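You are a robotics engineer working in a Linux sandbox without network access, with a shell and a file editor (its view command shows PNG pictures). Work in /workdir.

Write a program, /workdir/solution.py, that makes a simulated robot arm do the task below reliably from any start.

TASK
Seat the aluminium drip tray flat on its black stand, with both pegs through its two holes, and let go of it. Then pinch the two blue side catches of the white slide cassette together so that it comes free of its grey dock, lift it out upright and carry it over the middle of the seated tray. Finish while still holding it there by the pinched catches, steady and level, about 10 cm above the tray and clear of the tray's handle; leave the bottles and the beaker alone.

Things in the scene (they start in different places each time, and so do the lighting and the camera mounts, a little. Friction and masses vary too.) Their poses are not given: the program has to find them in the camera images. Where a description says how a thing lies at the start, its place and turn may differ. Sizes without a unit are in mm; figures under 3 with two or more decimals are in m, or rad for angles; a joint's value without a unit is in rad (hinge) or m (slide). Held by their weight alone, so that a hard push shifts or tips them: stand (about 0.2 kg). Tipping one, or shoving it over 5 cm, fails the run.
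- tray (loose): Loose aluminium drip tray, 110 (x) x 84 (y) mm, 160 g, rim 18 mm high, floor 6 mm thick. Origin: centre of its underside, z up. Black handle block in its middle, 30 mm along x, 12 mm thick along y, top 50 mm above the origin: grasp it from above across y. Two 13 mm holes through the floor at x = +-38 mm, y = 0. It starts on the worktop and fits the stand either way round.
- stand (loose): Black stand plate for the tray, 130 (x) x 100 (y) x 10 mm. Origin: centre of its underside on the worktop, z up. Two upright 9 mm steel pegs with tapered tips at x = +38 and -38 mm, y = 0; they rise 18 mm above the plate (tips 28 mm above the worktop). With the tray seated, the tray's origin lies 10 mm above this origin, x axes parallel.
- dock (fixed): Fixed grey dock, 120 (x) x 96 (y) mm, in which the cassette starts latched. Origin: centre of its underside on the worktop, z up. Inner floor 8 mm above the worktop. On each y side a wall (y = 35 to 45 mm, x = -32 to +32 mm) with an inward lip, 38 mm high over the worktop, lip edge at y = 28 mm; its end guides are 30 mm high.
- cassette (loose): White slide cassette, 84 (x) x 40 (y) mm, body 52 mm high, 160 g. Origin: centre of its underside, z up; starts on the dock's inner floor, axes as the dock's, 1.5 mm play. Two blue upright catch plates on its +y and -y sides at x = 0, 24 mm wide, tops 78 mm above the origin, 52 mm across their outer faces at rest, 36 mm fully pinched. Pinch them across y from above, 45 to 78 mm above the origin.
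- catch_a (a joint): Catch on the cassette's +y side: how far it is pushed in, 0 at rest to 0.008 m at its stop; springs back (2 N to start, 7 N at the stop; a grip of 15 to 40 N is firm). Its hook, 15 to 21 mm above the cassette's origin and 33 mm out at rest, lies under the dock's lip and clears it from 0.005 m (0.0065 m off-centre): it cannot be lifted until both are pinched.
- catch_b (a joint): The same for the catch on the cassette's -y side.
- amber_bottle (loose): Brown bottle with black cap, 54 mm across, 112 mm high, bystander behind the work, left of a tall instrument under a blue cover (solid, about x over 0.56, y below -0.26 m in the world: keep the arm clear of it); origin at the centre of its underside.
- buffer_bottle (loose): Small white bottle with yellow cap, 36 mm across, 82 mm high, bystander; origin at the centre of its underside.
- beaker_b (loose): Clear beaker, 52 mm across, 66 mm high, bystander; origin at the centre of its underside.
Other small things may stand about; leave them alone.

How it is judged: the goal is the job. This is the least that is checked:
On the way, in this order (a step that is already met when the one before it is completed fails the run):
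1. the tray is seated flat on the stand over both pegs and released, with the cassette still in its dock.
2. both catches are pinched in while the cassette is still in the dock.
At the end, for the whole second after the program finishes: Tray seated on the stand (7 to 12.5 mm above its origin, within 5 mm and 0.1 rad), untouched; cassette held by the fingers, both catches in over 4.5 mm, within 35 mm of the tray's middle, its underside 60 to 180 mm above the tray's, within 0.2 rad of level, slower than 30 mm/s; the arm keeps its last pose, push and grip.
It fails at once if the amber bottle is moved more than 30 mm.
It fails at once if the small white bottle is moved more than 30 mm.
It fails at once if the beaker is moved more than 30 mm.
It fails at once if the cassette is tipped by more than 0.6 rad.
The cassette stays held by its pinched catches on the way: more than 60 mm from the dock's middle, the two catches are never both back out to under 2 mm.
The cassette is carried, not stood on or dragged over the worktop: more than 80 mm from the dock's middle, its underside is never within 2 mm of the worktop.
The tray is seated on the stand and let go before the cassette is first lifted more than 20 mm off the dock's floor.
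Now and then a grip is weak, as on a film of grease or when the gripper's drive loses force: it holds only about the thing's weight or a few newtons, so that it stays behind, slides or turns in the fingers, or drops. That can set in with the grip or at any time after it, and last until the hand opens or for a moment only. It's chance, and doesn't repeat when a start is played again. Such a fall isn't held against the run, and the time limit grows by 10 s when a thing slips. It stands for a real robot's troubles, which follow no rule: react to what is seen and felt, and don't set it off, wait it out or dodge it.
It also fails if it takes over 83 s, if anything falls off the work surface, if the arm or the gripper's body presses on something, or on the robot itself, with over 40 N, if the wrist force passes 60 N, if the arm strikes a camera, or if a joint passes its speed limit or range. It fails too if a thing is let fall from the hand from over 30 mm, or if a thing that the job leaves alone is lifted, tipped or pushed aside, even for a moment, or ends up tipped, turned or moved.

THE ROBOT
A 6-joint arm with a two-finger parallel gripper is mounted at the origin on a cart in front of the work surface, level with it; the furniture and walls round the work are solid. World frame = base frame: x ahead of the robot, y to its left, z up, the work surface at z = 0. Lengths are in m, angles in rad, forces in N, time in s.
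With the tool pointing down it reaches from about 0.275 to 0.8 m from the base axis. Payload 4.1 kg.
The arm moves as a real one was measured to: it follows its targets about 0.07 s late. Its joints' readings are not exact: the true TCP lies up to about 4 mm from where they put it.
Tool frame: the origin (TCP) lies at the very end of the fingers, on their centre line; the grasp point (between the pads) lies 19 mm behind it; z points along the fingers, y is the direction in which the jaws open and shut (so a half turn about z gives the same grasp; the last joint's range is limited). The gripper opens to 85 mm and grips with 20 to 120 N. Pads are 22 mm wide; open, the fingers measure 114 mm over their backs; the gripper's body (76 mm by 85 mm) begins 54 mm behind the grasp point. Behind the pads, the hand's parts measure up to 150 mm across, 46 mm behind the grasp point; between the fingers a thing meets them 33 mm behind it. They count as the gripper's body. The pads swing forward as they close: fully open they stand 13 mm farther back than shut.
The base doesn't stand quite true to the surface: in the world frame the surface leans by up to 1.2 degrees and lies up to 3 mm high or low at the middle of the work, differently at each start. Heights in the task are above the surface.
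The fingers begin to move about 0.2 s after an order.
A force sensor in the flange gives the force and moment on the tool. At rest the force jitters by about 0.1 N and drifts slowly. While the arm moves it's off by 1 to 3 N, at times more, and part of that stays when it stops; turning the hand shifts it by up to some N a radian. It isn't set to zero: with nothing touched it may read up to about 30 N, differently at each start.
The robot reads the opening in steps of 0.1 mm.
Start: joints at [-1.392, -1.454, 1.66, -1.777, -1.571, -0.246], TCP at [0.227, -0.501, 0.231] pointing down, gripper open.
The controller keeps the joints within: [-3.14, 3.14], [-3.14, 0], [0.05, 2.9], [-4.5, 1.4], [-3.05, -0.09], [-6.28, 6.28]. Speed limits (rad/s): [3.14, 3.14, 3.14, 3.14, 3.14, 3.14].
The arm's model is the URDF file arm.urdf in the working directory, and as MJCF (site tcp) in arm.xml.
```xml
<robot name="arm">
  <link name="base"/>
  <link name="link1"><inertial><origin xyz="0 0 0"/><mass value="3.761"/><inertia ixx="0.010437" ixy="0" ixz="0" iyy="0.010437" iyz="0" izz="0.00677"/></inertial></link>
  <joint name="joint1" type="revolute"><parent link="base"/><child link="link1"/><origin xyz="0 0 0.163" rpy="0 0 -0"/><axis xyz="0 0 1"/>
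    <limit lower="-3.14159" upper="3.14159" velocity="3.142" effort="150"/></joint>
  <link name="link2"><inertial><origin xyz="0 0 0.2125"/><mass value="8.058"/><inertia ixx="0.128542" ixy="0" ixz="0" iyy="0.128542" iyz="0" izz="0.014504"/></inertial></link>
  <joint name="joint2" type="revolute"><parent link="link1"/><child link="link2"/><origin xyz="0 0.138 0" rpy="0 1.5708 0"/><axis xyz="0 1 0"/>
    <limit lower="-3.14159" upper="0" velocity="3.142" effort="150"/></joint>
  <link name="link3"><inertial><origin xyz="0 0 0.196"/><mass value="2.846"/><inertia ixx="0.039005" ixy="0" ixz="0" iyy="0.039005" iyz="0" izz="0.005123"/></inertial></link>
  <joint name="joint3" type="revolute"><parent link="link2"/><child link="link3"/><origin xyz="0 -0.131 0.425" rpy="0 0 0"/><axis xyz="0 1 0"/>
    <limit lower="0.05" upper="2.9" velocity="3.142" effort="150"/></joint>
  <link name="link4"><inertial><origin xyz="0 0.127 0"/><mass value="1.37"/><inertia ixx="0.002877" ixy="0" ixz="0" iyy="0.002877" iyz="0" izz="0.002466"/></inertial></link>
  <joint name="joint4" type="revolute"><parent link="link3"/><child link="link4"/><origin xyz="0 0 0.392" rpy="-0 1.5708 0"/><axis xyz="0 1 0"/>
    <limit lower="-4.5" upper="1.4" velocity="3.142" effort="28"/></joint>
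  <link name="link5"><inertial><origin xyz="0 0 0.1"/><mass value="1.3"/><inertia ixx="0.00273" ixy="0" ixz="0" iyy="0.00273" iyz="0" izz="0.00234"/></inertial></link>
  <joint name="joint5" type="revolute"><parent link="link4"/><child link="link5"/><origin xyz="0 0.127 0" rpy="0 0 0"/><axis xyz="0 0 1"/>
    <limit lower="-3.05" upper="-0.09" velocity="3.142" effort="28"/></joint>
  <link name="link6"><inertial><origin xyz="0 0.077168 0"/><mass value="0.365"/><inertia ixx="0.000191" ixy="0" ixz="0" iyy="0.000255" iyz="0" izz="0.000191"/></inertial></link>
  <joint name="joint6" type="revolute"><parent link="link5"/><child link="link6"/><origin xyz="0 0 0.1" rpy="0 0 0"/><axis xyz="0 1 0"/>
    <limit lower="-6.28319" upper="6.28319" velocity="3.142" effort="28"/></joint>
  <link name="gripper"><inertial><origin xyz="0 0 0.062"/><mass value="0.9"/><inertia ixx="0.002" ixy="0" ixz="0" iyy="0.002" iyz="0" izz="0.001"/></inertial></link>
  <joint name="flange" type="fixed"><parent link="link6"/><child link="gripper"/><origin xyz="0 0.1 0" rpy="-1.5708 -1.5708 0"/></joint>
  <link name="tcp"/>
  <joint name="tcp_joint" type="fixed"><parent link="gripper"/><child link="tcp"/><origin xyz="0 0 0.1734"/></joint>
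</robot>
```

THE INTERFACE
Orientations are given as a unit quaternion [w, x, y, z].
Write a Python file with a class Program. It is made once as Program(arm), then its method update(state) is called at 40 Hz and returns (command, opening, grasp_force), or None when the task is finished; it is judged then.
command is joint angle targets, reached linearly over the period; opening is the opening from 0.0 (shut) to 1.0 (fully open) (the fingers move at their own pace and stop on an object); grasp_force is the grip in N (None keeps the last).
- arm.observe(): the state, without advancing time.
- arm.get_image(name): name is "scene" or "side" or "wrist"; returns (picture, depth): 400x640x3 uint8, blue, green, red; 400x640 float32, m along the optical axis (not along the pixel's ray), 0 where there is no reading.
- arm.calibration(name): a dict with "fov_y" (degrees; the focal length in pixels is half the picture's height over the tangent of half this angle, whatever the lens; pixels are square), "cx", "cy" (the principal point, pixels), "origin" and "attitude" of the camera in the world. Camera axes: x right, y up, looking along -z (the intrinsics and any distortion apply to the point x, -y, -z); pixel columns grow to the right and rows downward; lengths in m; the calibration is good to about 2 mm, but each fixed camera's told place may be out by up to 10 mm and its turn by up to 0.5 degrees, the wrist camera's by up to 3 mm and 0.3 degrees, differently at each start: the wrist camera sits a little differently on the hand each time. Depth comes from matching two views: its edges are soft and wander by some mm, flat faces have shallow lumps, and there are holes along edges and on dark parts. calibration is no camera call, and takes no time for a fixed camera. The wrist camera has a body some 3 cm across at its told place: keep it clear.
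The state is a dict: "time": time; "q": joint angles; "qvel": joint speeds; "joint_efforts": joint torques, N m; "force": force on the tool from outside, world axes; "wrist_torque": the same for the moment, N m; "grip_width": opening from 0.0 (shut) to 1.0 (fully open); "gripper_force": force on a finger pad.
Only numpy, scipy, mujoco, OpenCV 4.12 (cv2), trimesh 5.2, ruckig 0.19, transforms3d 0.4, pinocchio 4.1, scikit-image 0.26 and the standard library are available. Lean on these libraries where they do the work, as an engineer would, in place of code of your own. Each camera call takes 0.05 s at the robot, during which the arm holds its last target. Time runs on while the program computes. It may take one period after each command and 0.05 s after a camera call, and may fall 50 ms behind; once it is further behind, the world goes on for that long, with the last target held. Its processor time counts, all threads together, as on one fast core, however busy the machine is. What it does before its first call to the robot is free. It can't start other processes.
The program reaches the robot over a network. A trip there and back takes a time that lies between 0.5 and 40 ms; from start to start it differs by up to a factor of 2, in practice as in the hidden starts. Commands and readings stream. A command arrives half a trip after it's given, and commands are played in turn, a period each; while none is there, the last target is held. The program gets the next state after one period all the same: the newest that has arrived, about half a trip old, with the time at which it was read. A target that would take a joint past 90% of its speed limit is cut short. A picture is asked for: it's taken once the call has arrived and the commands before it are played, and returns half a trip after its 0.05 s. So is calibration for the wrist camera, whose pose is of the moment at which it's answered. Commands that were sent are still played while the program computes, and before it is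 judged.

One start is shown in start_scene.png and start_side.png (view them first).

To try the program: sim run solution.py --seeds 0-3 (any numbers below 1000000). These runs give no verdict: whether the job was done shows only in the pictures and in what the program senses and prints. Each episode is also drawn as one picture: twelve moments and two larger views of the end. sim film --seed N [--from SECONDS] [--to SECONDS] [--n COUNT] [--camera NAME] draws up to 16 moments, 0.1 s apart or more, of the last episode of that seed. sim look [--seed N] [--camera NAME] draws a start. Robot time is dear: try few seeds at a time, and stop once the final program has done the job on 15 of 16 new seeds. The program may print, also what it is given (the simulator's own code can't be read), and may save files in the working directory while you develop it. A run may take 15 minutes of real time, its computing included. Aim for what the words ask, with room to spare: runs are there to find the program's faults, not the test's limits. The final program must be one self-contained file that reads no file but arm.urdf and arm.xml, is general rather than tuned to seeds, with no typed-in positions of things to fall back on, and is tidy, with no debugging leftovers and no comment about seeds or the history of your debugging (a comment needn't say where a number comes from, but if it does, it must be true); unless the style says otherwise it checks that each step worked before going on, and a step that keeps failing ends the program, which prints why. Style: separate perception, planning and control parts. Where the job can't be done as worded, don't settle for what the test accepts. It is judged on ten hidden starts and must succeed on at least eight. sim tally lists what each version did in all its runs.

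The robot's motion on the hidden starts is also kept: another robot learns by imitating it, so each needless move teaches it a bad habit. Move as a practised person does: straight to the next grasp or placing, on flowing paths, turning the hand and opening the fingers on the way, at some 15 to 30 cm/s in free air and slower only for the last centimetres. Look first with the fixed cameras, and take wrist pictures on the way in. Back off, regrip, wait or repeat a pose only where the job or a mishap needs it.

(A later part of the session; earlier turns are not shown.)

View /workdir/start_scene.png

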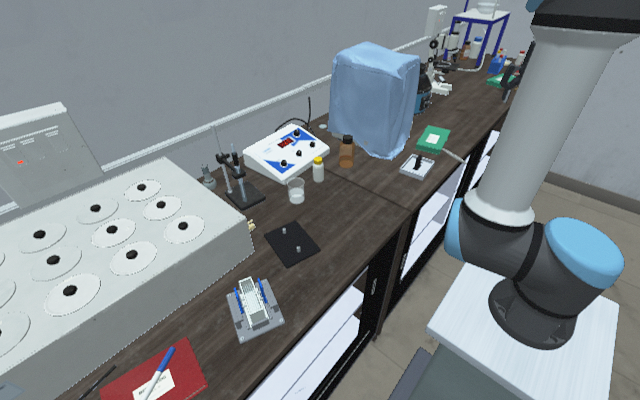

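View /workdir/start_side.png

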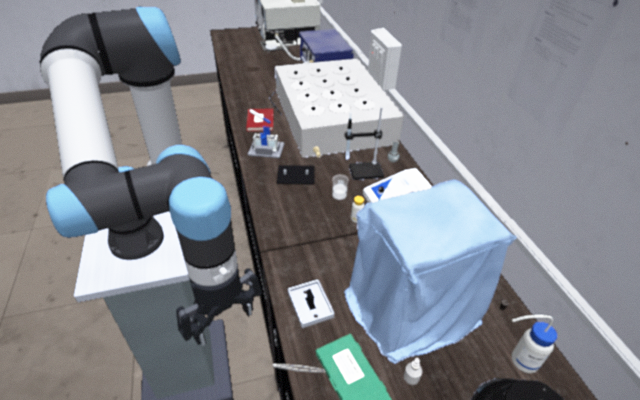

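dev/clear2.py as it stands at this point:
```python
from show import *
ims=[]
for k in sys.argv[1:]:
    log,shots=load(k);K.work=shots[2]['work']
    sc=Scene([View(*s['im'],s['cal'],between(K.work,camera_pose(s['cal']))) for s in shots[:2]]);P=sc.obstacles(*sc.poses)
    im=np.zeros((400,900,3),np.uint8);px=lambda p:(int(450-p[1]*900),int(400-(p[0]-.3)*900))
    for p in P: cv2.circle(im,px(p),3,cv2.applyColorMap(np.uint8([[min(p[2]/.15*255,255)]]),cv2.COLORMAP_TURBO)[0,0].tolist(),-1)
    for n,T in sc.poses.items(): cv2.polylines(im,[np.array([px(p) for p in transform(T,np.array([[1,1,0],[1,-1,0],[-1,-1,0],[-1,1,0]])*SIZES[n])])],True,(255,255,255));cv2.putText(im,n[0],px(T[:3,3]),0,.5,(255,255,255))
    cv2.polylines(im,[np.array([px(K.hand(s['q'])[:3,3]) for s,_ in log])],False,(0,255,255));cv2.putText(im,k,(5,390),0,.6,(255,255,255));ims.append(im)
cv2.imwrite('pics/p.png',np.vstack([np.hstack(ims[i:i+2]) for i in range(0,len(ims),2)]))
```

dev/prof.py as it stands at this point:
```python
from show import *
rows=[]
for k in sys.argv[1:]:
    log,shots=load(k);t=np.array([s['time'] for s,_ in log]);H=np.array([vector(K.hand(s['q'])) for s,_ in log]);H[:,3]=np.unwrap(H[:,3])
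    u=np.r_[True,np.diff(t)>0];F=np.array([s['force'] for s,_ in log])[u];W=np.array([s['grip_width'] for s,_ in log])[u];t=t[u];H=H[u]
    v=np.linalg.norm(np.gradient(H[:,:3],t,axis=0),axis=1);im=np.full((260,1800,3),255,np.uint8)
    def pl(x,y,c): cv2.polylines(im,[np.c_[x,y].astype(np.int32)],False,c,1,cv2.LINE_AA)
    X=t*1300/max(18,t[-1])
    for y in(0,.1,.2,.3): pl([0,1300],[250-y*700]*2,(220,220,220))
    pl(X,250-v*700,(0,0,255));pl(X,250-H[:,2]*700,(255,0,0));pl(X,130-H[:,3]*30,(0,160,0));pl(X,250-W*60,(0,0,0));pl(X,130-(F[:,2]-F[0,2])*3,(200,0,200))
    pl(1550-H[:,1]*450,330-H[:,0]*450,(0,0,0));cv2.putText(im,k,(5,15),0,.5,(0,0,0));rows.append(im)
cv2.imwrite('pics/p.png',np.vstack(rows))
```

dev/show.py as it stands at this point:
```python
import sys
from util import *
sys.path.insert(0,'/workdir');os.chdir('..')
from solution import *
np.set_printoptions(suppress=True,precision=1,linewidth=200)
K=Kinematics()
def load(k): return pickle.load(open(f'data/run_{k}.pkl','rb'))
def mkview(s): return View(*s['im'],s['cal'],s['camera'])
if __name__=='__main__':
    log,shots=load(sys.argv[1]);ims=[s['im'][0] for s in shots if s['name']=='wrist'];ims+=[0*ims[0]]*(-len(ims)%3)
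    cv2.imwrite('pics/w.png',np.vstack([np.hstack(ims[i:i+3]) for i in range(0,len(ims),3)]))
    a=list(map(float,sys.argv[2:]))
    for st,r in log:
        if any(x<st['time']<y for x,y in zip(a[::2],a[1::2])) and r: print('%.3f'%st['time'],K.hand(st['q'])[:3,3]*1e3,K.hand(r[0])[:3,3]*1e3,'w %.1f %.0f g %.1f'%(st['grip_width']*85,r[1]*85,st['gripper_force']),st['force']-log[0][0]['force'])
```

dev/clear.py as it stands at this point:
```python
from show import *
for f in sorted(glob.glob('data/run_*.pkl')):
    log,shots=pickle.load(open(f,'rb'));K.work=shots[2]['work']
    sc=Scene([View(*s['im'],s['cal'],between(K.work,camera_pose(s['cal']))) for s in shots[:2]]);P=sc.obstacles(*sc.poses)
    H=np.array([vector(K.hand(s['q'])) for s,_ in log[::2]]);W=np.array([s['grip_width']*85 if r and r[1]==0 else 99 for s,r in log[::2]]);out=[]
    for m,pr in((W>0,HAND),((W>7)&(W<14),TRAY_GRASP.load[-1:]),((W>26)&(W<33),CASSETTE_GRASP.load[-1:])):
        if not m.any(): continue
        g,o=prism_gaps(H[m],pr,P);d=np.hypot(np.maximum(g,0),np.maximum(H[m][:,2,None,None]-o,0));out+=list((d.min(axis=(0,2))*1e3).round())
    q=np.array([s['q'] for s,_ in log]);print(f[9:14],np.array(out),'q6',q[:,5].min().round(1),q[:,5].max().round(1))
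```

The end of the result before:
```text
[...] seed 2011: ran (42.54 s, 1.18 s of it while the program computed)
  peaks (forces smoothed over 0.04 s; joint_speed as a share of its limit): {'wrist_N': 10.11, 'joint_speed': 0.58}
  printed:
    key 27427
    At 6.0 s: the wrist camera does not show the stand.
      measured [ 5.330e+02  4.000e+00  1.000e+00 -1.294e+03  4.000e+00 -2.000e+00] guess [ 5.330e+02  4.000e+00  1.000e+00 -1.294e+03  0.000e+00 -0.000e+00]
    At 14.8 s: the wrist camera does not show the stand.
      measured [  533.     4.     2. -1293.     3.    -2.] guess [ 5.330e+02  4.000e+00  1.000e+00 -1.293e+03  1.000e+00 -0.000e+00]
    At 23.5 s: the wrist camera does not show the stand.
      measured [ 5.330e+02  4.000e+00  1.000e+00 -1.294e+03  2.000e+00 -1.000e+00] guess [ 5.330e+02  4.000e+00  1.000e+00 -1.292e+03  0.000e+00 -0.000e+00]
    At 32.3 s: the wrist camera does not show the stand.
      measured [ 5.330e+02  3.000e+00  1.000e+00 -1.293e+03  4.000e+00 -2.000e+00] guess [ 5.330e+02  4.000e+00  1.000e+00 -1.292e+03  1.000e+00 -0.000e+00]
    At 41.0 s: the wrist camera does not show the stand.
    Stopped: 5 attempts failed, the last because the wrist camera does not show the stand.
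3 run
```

```bash
cd /workdir/dev; python clear2.py 35773 20639; python prof.py 35773 >/dev/null; cp ../pics/p.png ../pics/p2.png; python clear2.py 35773 20639; python show.py 20639 1.7 2.1; python show.py 35773 14.6 16.2 | cut -c1-110 | awk 'NR%2'; cat > t10.py <<'E'
from show import *
from t1x import draw
log,shots=load('27427');K.work=shots[2]['work']
sc=Scene([View(*s['im'],s['cal'],between(K.work,camera_pose(s['cal']))) for s in shots[:2]])
s=shots[3];v=mkview(s);g=sc.poses['stand'];print(vector(g)*1e3,vector(s['hand'])*1e3,v.plane*1e3)
im=cv2.resize(s['im'][0],None,fx=3,fy=3);m,sco=match_near(v,STAND,resting(v,g),.021,.2);f,sh=fit_edges(v,STAND,m,.002,.004);print(sco,sh,vector(m)*1e3,vector(f)*1e3)
draw(im,v,STAND,m,(0,255,0),3);draw(im,v,STAND,f,(0,0,255),3)
a=im[:800,500:1400];b=cv2.resize(cv2.cvtColor((v.channels['cool']*2+200).clip(0,255).astype(np.uint8),8),None,fx=3,fy=3)[:800,500:1400]
log,shots=load('35773');w=[s['im'][0] for s in shots[-3:]];c=cv2.resize(np.hstack(w),(1800,375))
cv2.imwrite('pics/w.png',np.vstack([np.hstack([a,b]),c]))
E
cat > t1x.py <<'E'
from show import *
def draw(im,v,m,T,col=(0,0,255),k=1):
    for o in m.outlines:
        p,_=silhouette(v,o,T);px,_=v.project(transform(T,p))
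        for a in px: cv2.circle(im,tuple(np.rint((a+.5)*k-.5).astype(int)),2,col,-1)
E
python t10.py
```

View /workdir/pics/w.png

View /workdir/pics/p.png

View /workdir/pics/p2.png

```text
14.608 [510.    0.7 130.5] [512.6 -15.3 135.5] w 30.8 0 g 27.8 [ 0.6  1.1 -0.5]
14.658 [511.4  -7.2 133.5] [514.3 -25.8 137.6] w 30.8 0 g 27.8 [-0.3  0.6 -1.1]
14.708 [512.9 -16.9 135.9] [516.  -36.4 139.6] w 30.8 0 g 27.8 [ 0.5  0.3 -1.3]
14.758 [514.6 -27.3 137.9] [517.7 -47.  141.6] w 30.8 0 g 27.8 [ 3.2  0.4 -0. ]
14.808 [516.3 -38.  139.9] [519.5 -57.7 143.6] w 30.8 0 g 27.8 [ 1.2 -0.2 -1.1]
14.858 [518.  -48.7 141.9] [521.2 -68.3 145.6] w 30.8 0 g 27.8 [ 1.1  0.4 -0.5]
14.908 [519.7 -59.3 143.8] [522.9 -78.9 147.6] w 30.8 0 g 27.8 [ 1.4 -0.6 -0.2]
14.958 [521.4 -70.  145.8] [524.6 -89.5 149.6] w 30.8 0 g 27.8 [ 1.5  1.2 -2.1]
15.008 [523.2 -80.6 147.8] [ 526.4 -100.2  151.7] w 30.8 0 g 27.8 [ 1.7  1.9 -1.3]
15.058 [524.9 -91.2 149.9] [ 528.1 -110.8  153.7] w 30.8 0 g 27.8 [ 0.8 -0.2 -0.9]
15.108 [ 526.6 -101.8  151.9] [ 529.8 -121.4  155.7] w 30.8 0 g 27.8 [ 1.7 -0.8 -1. ]
15.158 [ 528.3 -112.4  153.9] [ 531.5 -132.   157.7] w 30.8 0 g 27.8 [ 2.1 -0.3 -2.3]
15.208 [ 530.1 -123.1  155.9] [ 533.3 -142.6  159.7] w 30.8 0 g 27.8 [ 1.4  0.5 -1.2]
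15.258 [ 531.8 -133.7  157.9] [ 535.  -153.3  161.7] w 30.8 0 g 27.8 [2.2 1.1 0.3]
15.308 [ 533.5 -144.3  159.9] [ 536.7 -163.9  163.7] w 30.8 0 g 27.8 [ 2.5  1.9 -1.2]
15.358 [ 535.2 -154.9  161.9] [ 538.4 -174.5  165.7] w 30.8 0 g 27.8 [ 2.7  0.7 -0.1]
15.408 [ 537.  -165.5  163.9] [ 540.2 -185.1  167.7] w 30.8 0 g 27.8 [ 1.2  1.4 -1.7]
15.458 [ 538.7 -176.2  165.9] [ 541.9 -195.7  169.7] w 30.8 0 g 27.8 [ 1.4  2.4 -0.2]
15.508 [ 540.4 -186.8  167.9] [ 543.6 -206.3  171.7] w 30.8 0 g 27.8 [ 1.7 -0.5 -0. ]
15.558 [ 542.1 -197.4  169.9] [ 545.3 -216.5  173.7] w 30.8 0 g 27.8 [ 1.6 -0.3 -0.4]
15.608 [ 543.9 -207.9  171.9] [ 546.7 -225.4  175.3] w 30.8 0 g 27.8 [ 2.2 -2.  -0.3]
15.658 [ 545.5 -217.8  173.8] [ 547.8 -232.   176.6] w 30.8 0 g 27.8 [ 2.6 -0.3 -1.4]
15.708 [ 546.8 -226.3  175.3] [ 548.4 -236.   177.3] w 30.8 0 g 27.8 [ 1.3 -1.8 -1.2]
15.758 [ 547.8 -232.5  176.5] [ 548.7 -237.8  177.7] w 30.8 0 g 27.8 [ 1.4 -2.4 -0.6]
15.808 [ 548.4 -236.3  177.2] [ 548.8 -238.2  177.8] w 30.8 0 g 27.8 [ 2.6 -1.3  0.3]
15.858 [ 548.6 -237.9  177.5] [ 548.8 -238.2  177.8] w 30.8 0 g 27.8 [ 3.   0.1 -0. ]
15.908 [ 548.7 -238.3  177.5] [ 548.8 -238.2  177.8] w 30.8 0 g 27.8 [ 2.9  0.5 -0.7]
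16.017 [ 548.7 -238.3  177.6] [ 548.8 -238.2  177.7] w 30.8 0 g 27.8 [ 2.5  0.9 -0.8]
16.067 [ 548.7 -238.2  177.6] [ 548.8 -238.1  177.5] w 30.8 0 g 27.8 [ 2.6  0.8 -0.8]
16.117 [ 548.7 -238.1  177.5] [ 548.7 -237.9  176.9] w 30.8 0 g 27.8 [ 2.7  0.6 -0.9]
16.167 [ 548.7 -237.8  177.3] [ 548.5 -237.3  175.8] w 30.8 0 g 27.8 [ 2.3  0.5 -1.1]
[494.9 204.9  -0.1 406.3   0.2   0.3] [  504.9   203.4    90.1 -2727.4    -0.1    -0.4] [-4.6  3.6 -0.4]
0.36500000000000005 0.9069767441860465 [492.2 193.4   0.4 406.3   0.    0. ] [494.1 201.6   0.8 405.8   0.1  -0.2]
Traceback (most recent call last):
  File "/workdir/dev/clear2.py", line 4, in <module>
    log,shots=load(k);K.work=shots[2]['work']
                             ~~~~~^^^
IndexError: list index out of range
Traceback (most recent call last):
  File "/workdir/dev/clear2.py", line 4, in <module>
    log,shots=load(k);K.work=shots[2]['work']
                             ~~~~~^^^
IndexError: list index out of range
Traceback (most recent call last):
  File "/workdir/dev/show.py", line 10, in <module>
    log,shots=load(sys.argv[1]);ims=[s['im'][0] for s in shots if s['name']=='wrist'];ims+=[0*ims[0]]*(-len(ims)%3)
                                                                                              ~~~^^^
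IndexError: list index out of range
```

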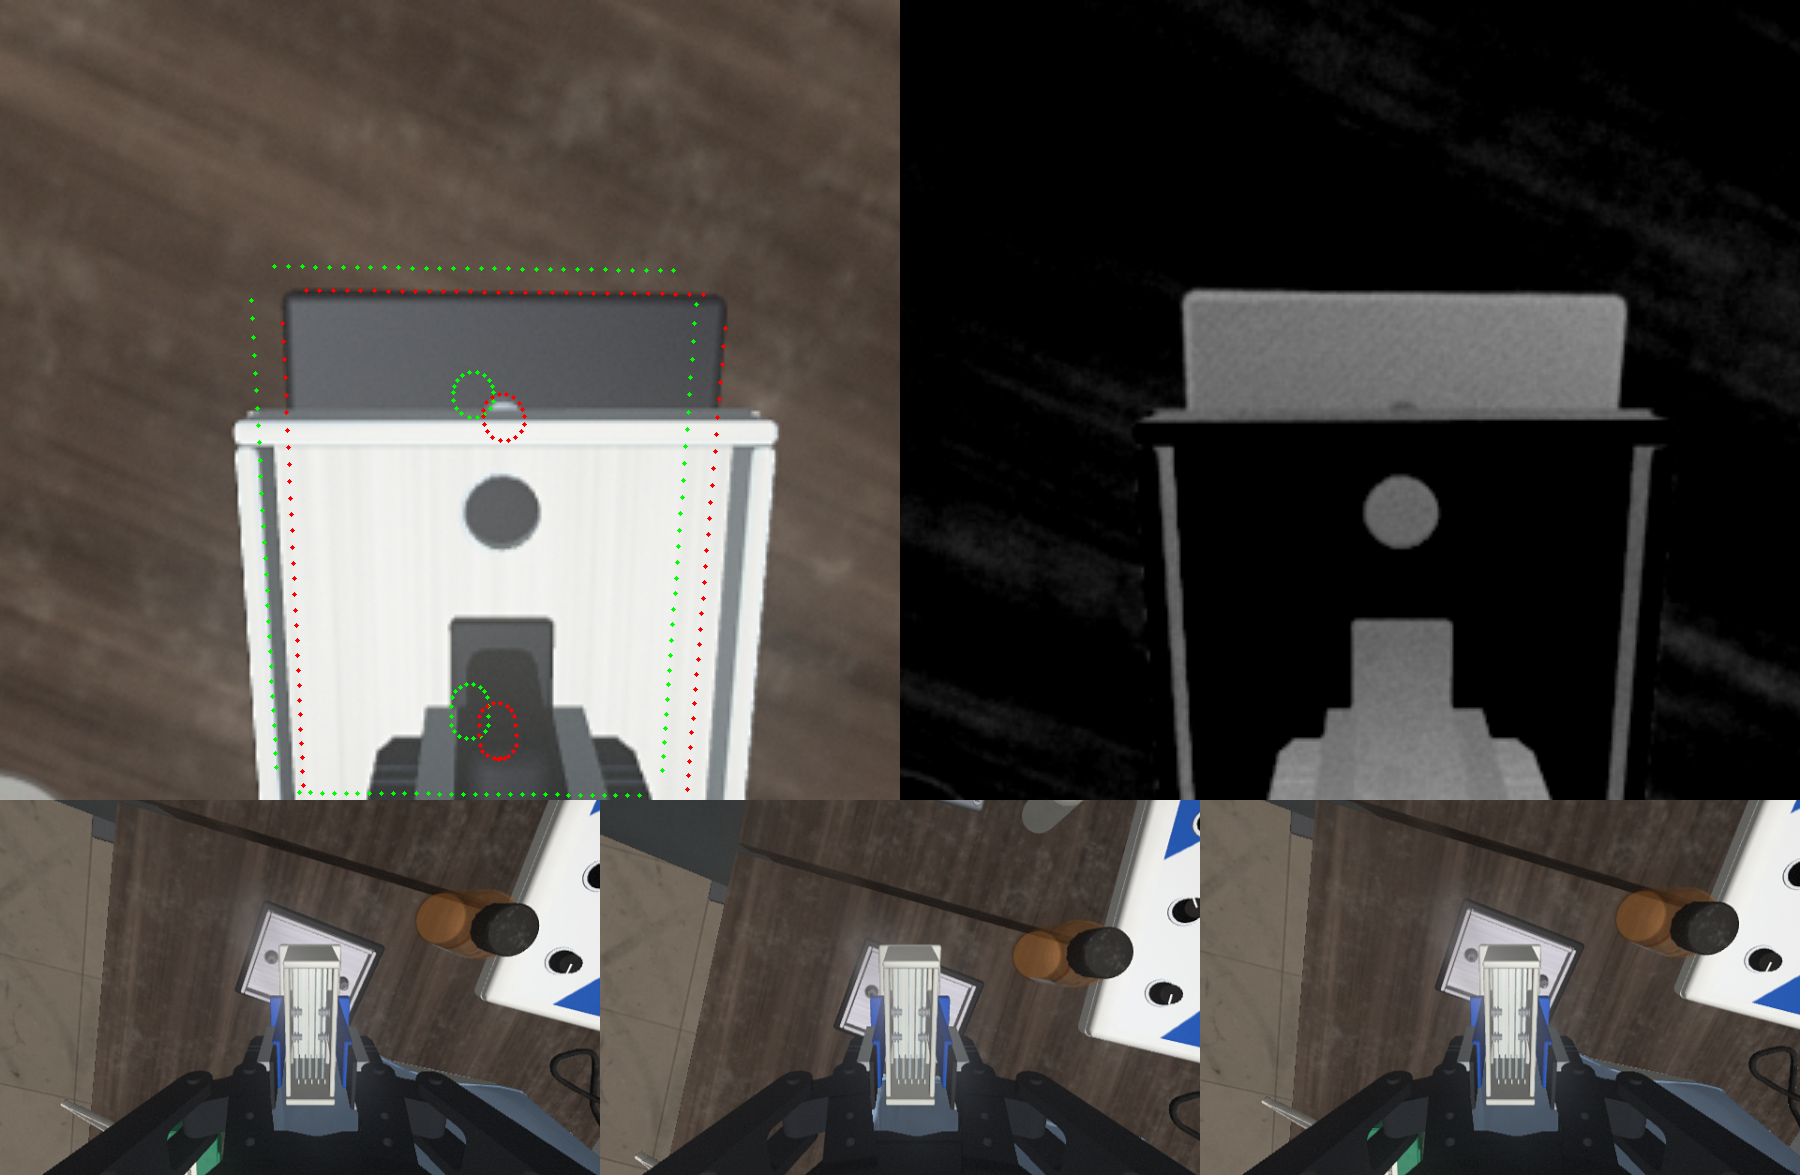

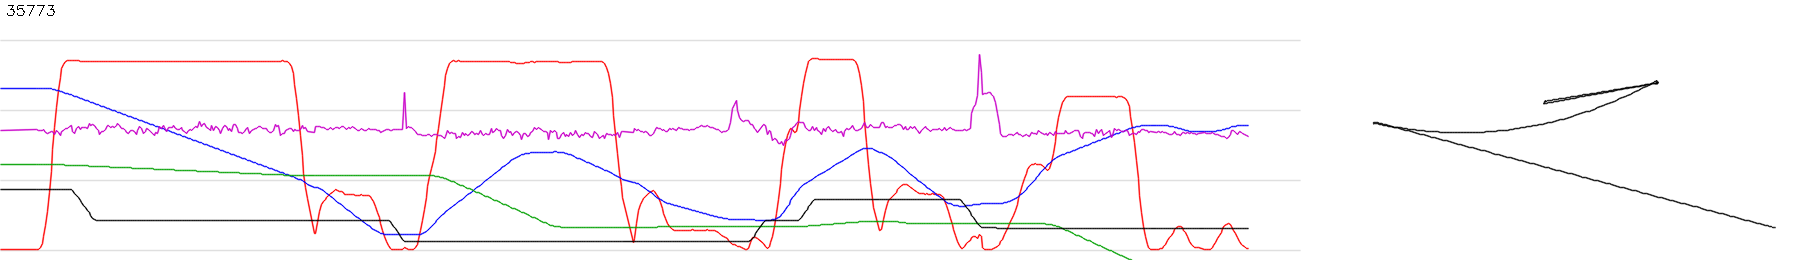

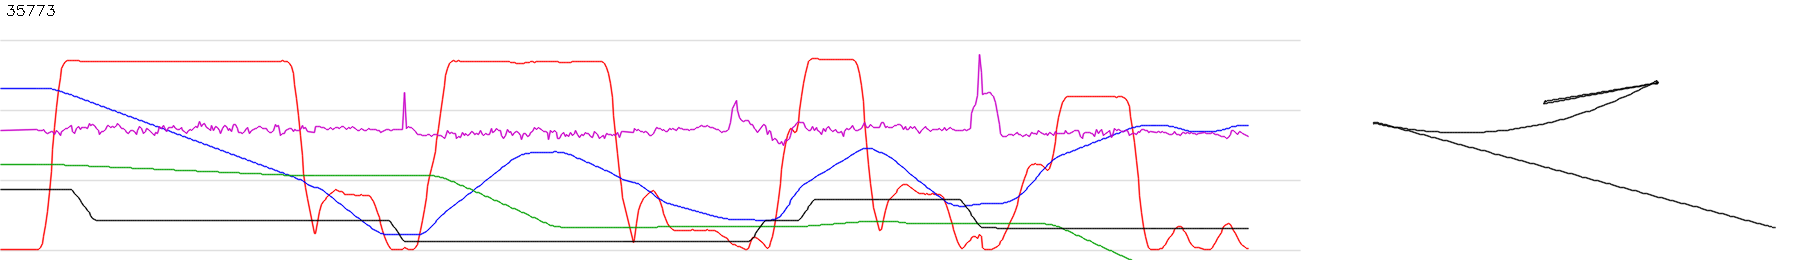

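```bash
cd /workdir/dev; cat > t11.py <<'E'
from show import *
log,shots=load('20639')
for st,r in log[-10:]: print(round(st['time'],3),vector(K.hand(st['q']))*1e3,round(st['grip_width']*85),st['force']-log[0][0]['force'])
sc=Scene([View(*s['im'],s['cal'],camera_pose(s['cal'])) for s in shots[:2]]);print('tray',vector(sc.poses['tray'])*1e3)
P=sc.clutter;P=P[(P[:,1]<-.25)&(P[:,1]>-.4)&(P[:,2]>.05)];print('min x',np.sort(P[:,0])[:12]*1e3)
log,shots=load('35773');last=0
for st,r in log:
    F=st['force']-log[0][0]['force']
    if 8.2<st['time']<11.3 and st['time']>last+.07: last=st['time'];print(round(st['time'],2),vector(K.hand(st['q']))[:4]*1e3,round(st['grip_width']*85),F)
ims=[]
for k in('35773','36184','01327','89710','88515','05236'):
    log,shots=load(k);im=np.zeros((600,600,3),np.uint8);px=lambda p:(int(-(p[1]+.22)*4000),int(600-(p[0]-.49)*4000));A=[]
    for s in shots[2:]:
        if s['name']!='wrist' or 'camera' not in s: continue
        v=mkview(s);c=s['im'][0].astype(int);m=(c[...,0]-c[...,2]>25)&(c[...,0]<2.2*c[...,2])&(v.depth-v.nearest<.012);P,_=v.cloud(m);P=transform(s['work'],P);A.append(P[(P[:,1]<-.24)&(P[:,0]>.51)&(P[:,2]>0.005)])
    A=np.vstack(A)
    for p in A[np.argsort(A[:,2])][::2]: cv2.circle(im,px(p),1,cv2.applyColorMap(np.uint8([[min(p[2]/.2*255,255)]]),cv2.COLORMAP_TURBO)[0,0].tolist(),-1)
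    for x in(.52,.54,.56,.58): cv2.line(im,px((x,-.22)),px((x,-.4)),(90,90,90));cv2.putText(im,str(x),px((x,-.22)),0,.5,(255,255,255))
    for y in(-.26,-.28,-.30,-.32): cv2.line(im,px((.49,y)),px((.7,y)),(90,90,90));cv2.putText(im,str(y),px((.492,y)),0,.5,(255,255,255))
    cv2.putText(im,k,(5,20),0,.7,(255,255,255));ims.append(im)
cv2.imwrite('pics/w.png',np.vstack([np.hstack(ims[:3]),np.hstack(ims[3:])]))
E
python t11.py
```

View /workdir/pics/w.png

```text
1.733 [  423.6  -336.4   139.4 -1830.     -5.2    -5.3] 42 [0.4 1.2 1.4]
1.758 [  428.4  -332.4   137.1 -1846.9    -5.3    -5.4] 42 [-2.   0.5  2.3]
1.783 [  433.3  -328.3   134.9 -1863.9    -5.4    -5.5] 42 [-0.8  1.  -0. ]
1.808 [  438.2  -324.2   132.6 -1880.8    -5.6    -5.5] 42 [-1.5  0.3 -0.6]
1.833 [  443.1  -320.1   130.3 -1897.8    -5.6    -5.6] 42 [-0.2  0.   0.6]
1.858 [  448.   -316.    128.  -1914.8    -5.7    -5.7] 42 [-0.1 -0.8  1.1]
1.883 [  452.8  -311.9   125.7 -1931.7    -5.8    -5.8] 42 [-0.2 -0.4  0.4]
1.908 [  457.7  -307.9   123.5 -1948.6    -5.9    -5.8] 42 [-0.8 -0.9  0.7]
1.933 [  462.5  -303.9   121.2 -1965.2    -6.     -5.9] 42 [-0.6 -1.2  0.8]
1.958 [  467.1  -300.    119.  -1981.2    -6.1    -6. ] 42 [0.8 0.3 0. ]
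tray [ 489.3 -280.8    0.1 1079.6   -0.3   -0.1]
min x [537.  539.  539.2 539.3 539.4 539.6 539.8 539.8 545.6 547.2 547.5 548. ]
8.22 [ 516.1 -160.8  121.  3042.1] 11 [-0.5  0.4 -0.5]
8.3 [ 524.4 -178.8  117.6 3042.1] 11 [ 1.   1.3 -2.9]
8.38 [ 533.1 -196.7  114.3 3042.1] 11 [ 1.4  1.1 -2.7]
8.45 [ 541.7 -213.6  110.8 3042. ] 11 [ 1.7  0.7 -1.4]
8.53 [ 548.5 -226.8  107.  3041.8] 11 [ 3.2 -1.9 -2. ]
8.6 [ 552.2 -234.   102.6 3041.6] 11 [ 2.2 -1.5 -0.4]
8.77 [ 553.4 -236.3   96.4 3042. ] 11 [ 1.  -0.1 -1. ]
8.84 [ 553.6 -236.4   94.4 3042.2] 11 [1.2 0.1 0.1]
8.92 [ 553.4 -236.7   89.3 3042.8] 11 [ 0.9  0.6 -0.9]
8.99 [ 552.7 -237.3   83.5 3044.6] 11 [ 2.3 -1.  -1.7]
9.07 [ 551.4 -238.3   77.4 3047.7] 11 [ 1.8  1.1 -0.4]
9.14 [ 550.1 -239.1   71.9 3051. ] 11 [1.2 5.6 0.6]
9.22 [ 549.3 -239.5   67.8 3053. ] 11 [ 0.6  7.3 -0.4]
9.29 [ 549.2 -239.7   65.1 3053.8] 11 [1.  7.4 0.3]
9.37 [ 549.2 -239.8   62.9 3053.9] 11 [ 0.5  6.3 -0.1]
9.44 [ 549.2 -239.8   60.9 3053.9] 11 [-0.   6.5  0.5]
9.52 [ 549.2 -239.9   58.7 3053.9] 11 [2.1 7.4 0.2]
9.59 [ 549.2 -239.9   56.6 3053.9] 11 [1.7 8.  0. ]
9.67 [ 549.2 -240.    54.5 3054. ] 11 [1.5 6.7 0.9]
9.74 [ 549.2 -240.    52.4 3054. ] 11 [1.3 7.2 1.2]
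9.82 [ 549.2 -240.    50.3 3054. ] 11 [2.4 6.5 1.1]
9.89 [ 549.2 -240.1   48.2 3053.9] 11 [2.7 6.7 0.5]
9.97 [ 549.2 -240.1   46.3 3053.9] 11 [ 1.9  7.1 -0.2]
10.04 [ 549.2 -240.1   44.8 3053.9] 11 [ 1.5  7.4 -0.5]
10.12 [ 549.2 -240.2   43.6 3053.9] 11 [1.4 6.7 2.5]
10.19 [ 549.5 -240.3   43.1 3054.1] 11 [1.1 9.3 9.9]
10.27 [ 549.6 -240.    43.3 3054.5] 11 [1.6 3.4 3.2]
10.34 [ 549.6 -240.    43.4 3054.5] 11 [1.9 3.7 3. ]
10.42 [ 549.5 -239.5   43.2 3054.7] 16 [ 1.2 16.   1.7]
10.49 [ 549.4 -238.2   42.6 3055.6] 27 [ 1.9 24.8 -0.8]
10.57 [ 549.4 -237.1   42.3 3056.6] 40 [-3.8 36.5  1.9]
10.65 [ 549.5 -236.9   42.4 3057.1] 42 [-3.5 33.  -0.1]
10.72 [ 549.3 -236.8   43.5 3056.9] 42 [-0.9 31.1 -2.8]
10.8 [ 549.1 -236.7   48.2 3056.8] 42 [-0.6 31.  -4.5]
10.88 [ 549.  -236.5   57.6 3056.8] 42 [-1.1 30.  -3.1]
10.95 [ 549.  -236.    70.  3057.1] 42 [ 0.5 13.7 -1.7]
11.03 [ 548.4 -233.1   82.3 3059. ] 42 [ 0.9 -1.5  2.1]
11.1 [ 546.2 -221.9   90.8 3066.9] 47 [ 0.3 -1.6  2.6]
11.18 [ 543.  -204.7   96.6 3079.4] 58 [ 1.1 -2.2  0. ]
11.25 [ 539.5 -185.4  101.4 3093.8] 68 [ 1.6 -0.9  1.2]
```

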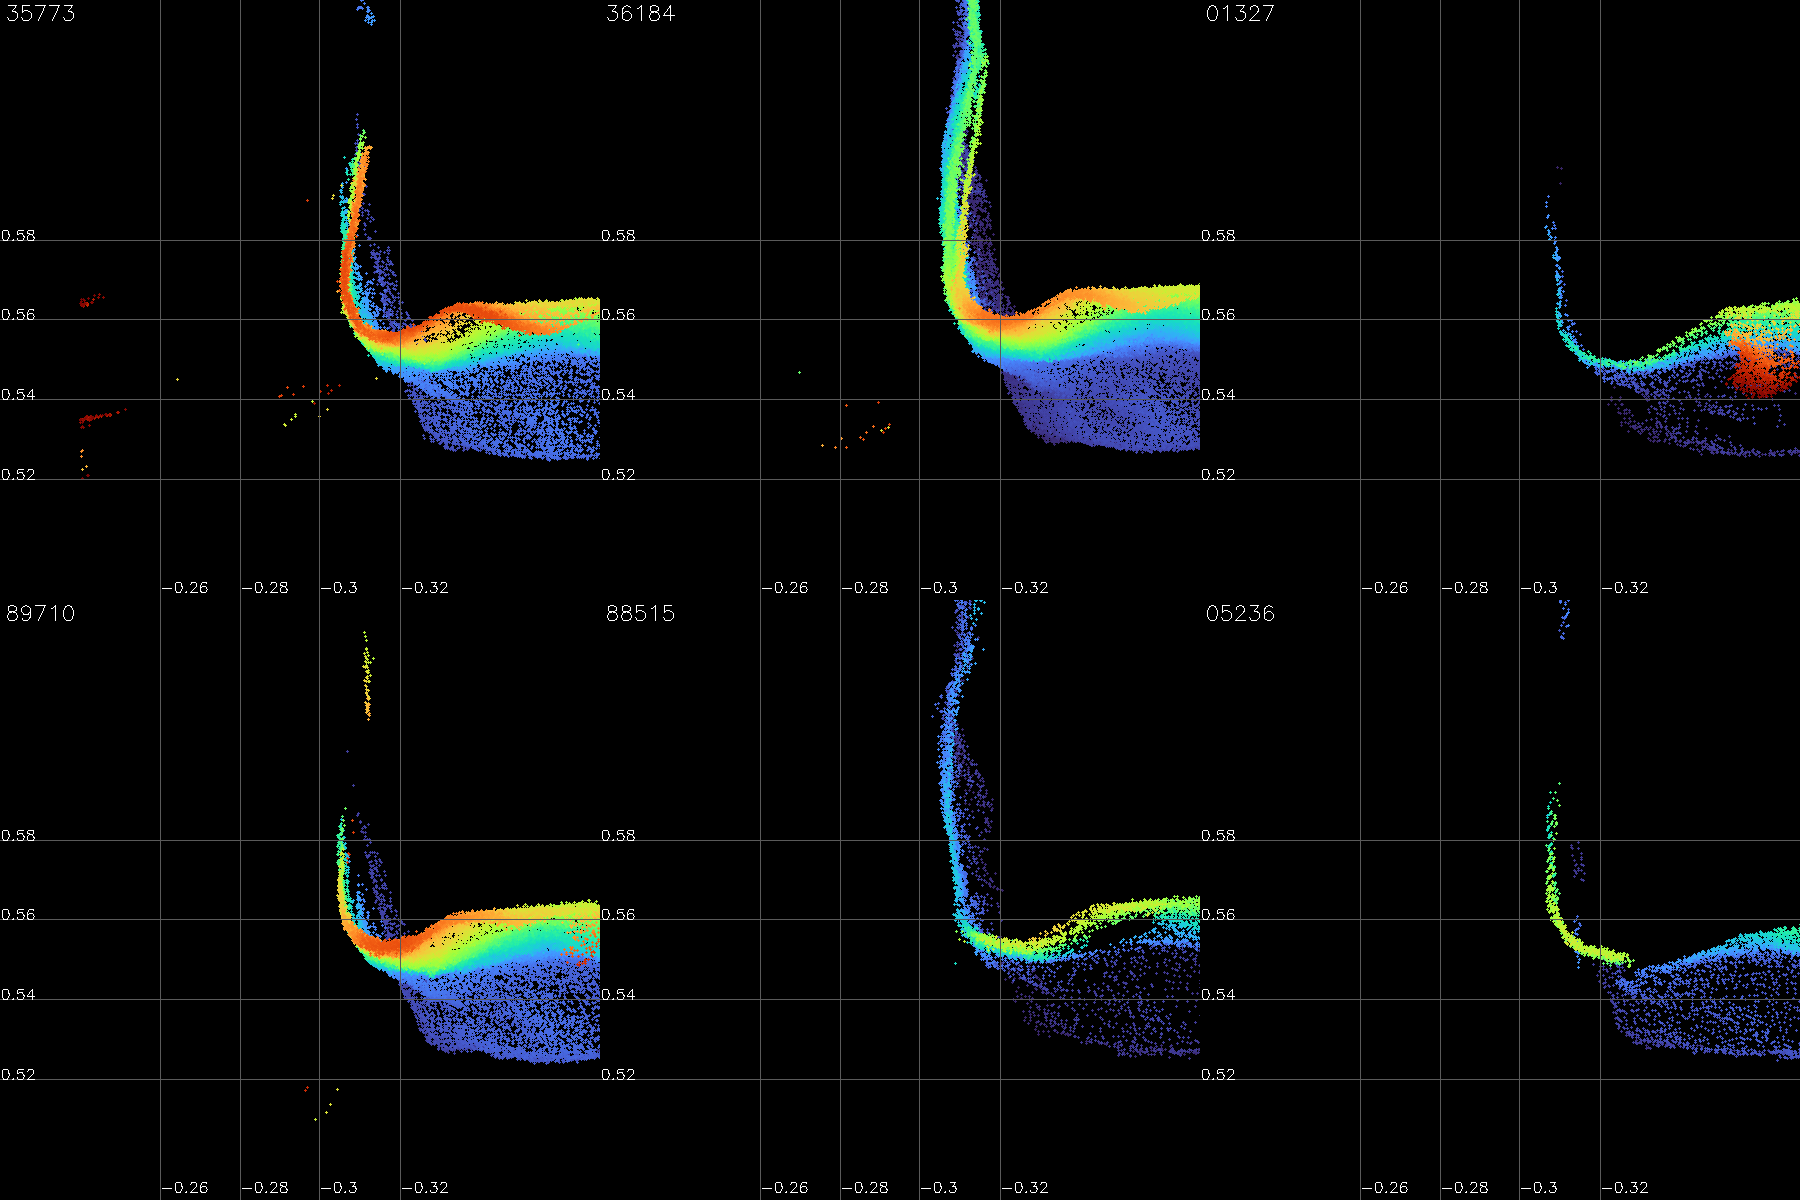

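```bash
cd /workdir/dev; cat > t12.py <<'E'
from show import *
dirs=np.array([[0,1],[-1,0],[-.707,.707]])
def sup(P): return (P[:,:2]@dirs.T).max(0)*1e3
for f in sorted(glob.glob('data/run_*.pkl')):
    log,shots=pickle.load(open(f,'rb'))
    if len(shots)<5: continue
    K.work=shots[2]['work'];V=[View(*s['im'],s['cal'],between(K.work,camera_pose(s['cal']))) for s in shots[:2]];sc=Scene(V)
    o=[]
    for v in V:
        v.depth=cv2.medianBlur(v.depth,5);P,_=v.cloud((v.depth-v.nearest<.04)&(v.depth<2));P=P[within(P,np.array([[.505,-.45],[.75,-.275]]))&(P[:,2]>.014)]
        for name,thing in sc.poses.items(): P=P[np.any(np.abs(transform(np.linalg.inv(thing),P))>SIZES[name]+.012,axis=1)]
        o.append(sup(P).round())
    T=measure_level(mkview(shots[2]),TRAY,sc.poses['tray'],0);e=(T-sc.poses['tray'])[:2,3]*1e3
    S=None
    for s in shots[3:5]:
        if S is None and s['name']=='wrist': S=measure_level(mkview(s),STAND,pose(*e/1e3)@sc.poses['stand'],0)
    es=(S-sc.poses['stand'])[:2,3]*1e3 if S is not None else e*0
    print(f[9:14],'scene',o[0],'side',o[1],'tray y %.2f'%T[1,3],e,'->',(o[0]+dirs@e).round(),'stand y %.2f'%sc.poses['stand'][1,3],es,'->',(o[0]+dirs@es).round())
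E
python t12.py
```

```text
00291 scene [-295. -540. -605.] side [-287. -506. -598.] tray y -0.09 [-2.9 -9.2] -> [-304. -537. -609.] stand y 0.17 [-2.2 -8.9] -> [-304. -538. -610.]
01327 scene [-298. -539. -616.] side [-298. -535. -608.] tray y 0.25 [-1.5  1.3] -> [-297. -538. -614.] stand y -0.30 [-1.6 -3.5] -> [-301. -537. -617.]
03312 scene [-289. -528. -602.] side [-280. -529. -590.] tray y 0.24 [ 0.6 -8.2] -> [-297. -529. -608.] stand y 0.09 [  1.1 -10. ] -> [-299. -529. -610.]
05061 scene [-297. -538. -608.] side [-293. -534. -599.] tray y 0.24 [ 2.4 -0.2] -> [-297. -540. -610.] stand y -0.15 [ 0.5 -4.4] -> [-301. -539. -611.]
05236 scene [-297. -536. -605.] side [-292. -532. -600.] tray y 0.16 [3.8 1.2] -> [-296. -540. -607.] stand y -0.25 [ 7.  -5.9] -> [-303. -543. -614.]
07367 scene [-297. -538. -611.] side [-299. -529. -603.] tray y 0.37 [5.5 0. ] -> [-297. -544. -615.] stand y -0.12 [ 4.5 -2.8] -> [-300. -543. -616.]
07403 scene [-300. -540. -612.] side [-285. -536. -598.] tray y 0.21 [-6.2  5.6] -> [-294. -534. -604.] stand y 0.06 [ 2.  -1.4] -> [-301. -542. -614.]
08574 scene [-305. -526. -607.] side [-294. -531. -597.] tray y 0.25 [5.  4.7] -> [-300. -531. -607.] stand y 0.10 [6.5 2.4] -> [-303. -532. -610.]
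11081 scene [-297. -528. -605.] side [-281. -530. -592.] tray y 0.22 [ 7.8 -0.8] -> [-298. -536. -611.] stand y 0.00 [ 8.6 -3.7] -> [-301. -537. -614.]
15314 scene [-299. -532. -607.] side [-287. -535. -598.] tray y 0.40 [ 6.2 -1.2] -> [-300. -538. -612.] stand y 0.14 [ 6.7 -2. ] -> [-301. -539. -613.]
15505 scene [-303. -540. -618.] side [-282. -532. -597.] tray y -0.01 [-4.2  9.6] -> [-293. -536. -608.] stand y 0.37 [4.8 2.1] -> [-301. -545. -620.]
15797 scene [-298. -540. -610.] side [-295. -533. -600.] tray y 0.00 [ 1.9 -2.6] -> [-301. -542. -613.] stand y -0.21 [-0.4 -4.4] -> [-302. -540. -613.]
18924 scene [-302. -531. -611.] side [-298. -527. -600.] tray y 0.40 [ 5.1 -0.6] -> [-303. -536. -615.] stand y 0.18 [ 5.2 -0.8] -> [-303. -536. -615.]
26158 scene [-303. -537. -613.] side [-307. -534. -605.] tray y -0.25 [3.9 0.8] -> [-302. -541. -615.] stand y -0.02 [ 5.2 -0.3] -> [-303. -542. -617.]
27427 scene [-294. -543. -613.] side [-294. -537. -606.] tray y 0.00 [-3.5 -6.7] -> [-301. -540. -615.] stand y 0.20 [-0.8 -3.3] -> [-297. -542. -615.]
35773 scene [-304. -536. -614.] side [-295. -538. -601.] tray y 0.39 [-2.4  3.4] -> [-301. -534. -610.] stand y -0.24 [ 2.  -1.5] -> [-305. -538. -616.]
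35861 scene [-287. -506. -611.] side [-294. -532. -606.] tray y 0.02 [ -8.8 -14.2] -> [-301. -497. -615.] stand y 0.32 [ -7.7 -12.3] -> [-299. -498. -614.]
36184 scene [-303. -537. -614.] side [-285. -540. -600.] tray y 0.25 [1.8 4.5] -> [-298. -539. -612.] stand y -0.22 [-0.7 -2.4] -> [-305. -536. -615.]
86073 scene [-300. -532. -607.] side [-289. -531. -594.] tray y 0.13 [8.1 1.6] -> [-298. -540. -612.] stand y -0.18 [ 6.4 -6. ] -> [-306. -538. -616.]
88515 scene [-296. -531. -602.] side [-292. -522. -600.] tray y 0.35 [ 2.8 -4.9] -> [-301. -534. -607.] stand y 0.07 [ 8.4 -6.5] -> [-303. -539. -613.]
89710 scene [-310. -536. -617.] side [-291. -535. -609.] tray y 0.08 [-0.4  5.1] -> [-305. -536. -613.] stand y -0.25 [2.1 4.2] -> [-306. -538. -616.]
90201 scene [-301. -540. -614.] side [-298. -537. -601.] tray y 0.20 [1.5 4. ] -> [-297. -542. -612.] stand y -0.29 [-3.1 -2.5] -> [-303. -537. -614.]
99765 scene [-303. -540. -617.] side [-297. -530. -605.] tray y 0.11 [-2.2  9.5] -> [-294. -538. -609.] stand y -0.19 [-1.9  4.6] -> [-298. -538. -612.]
```

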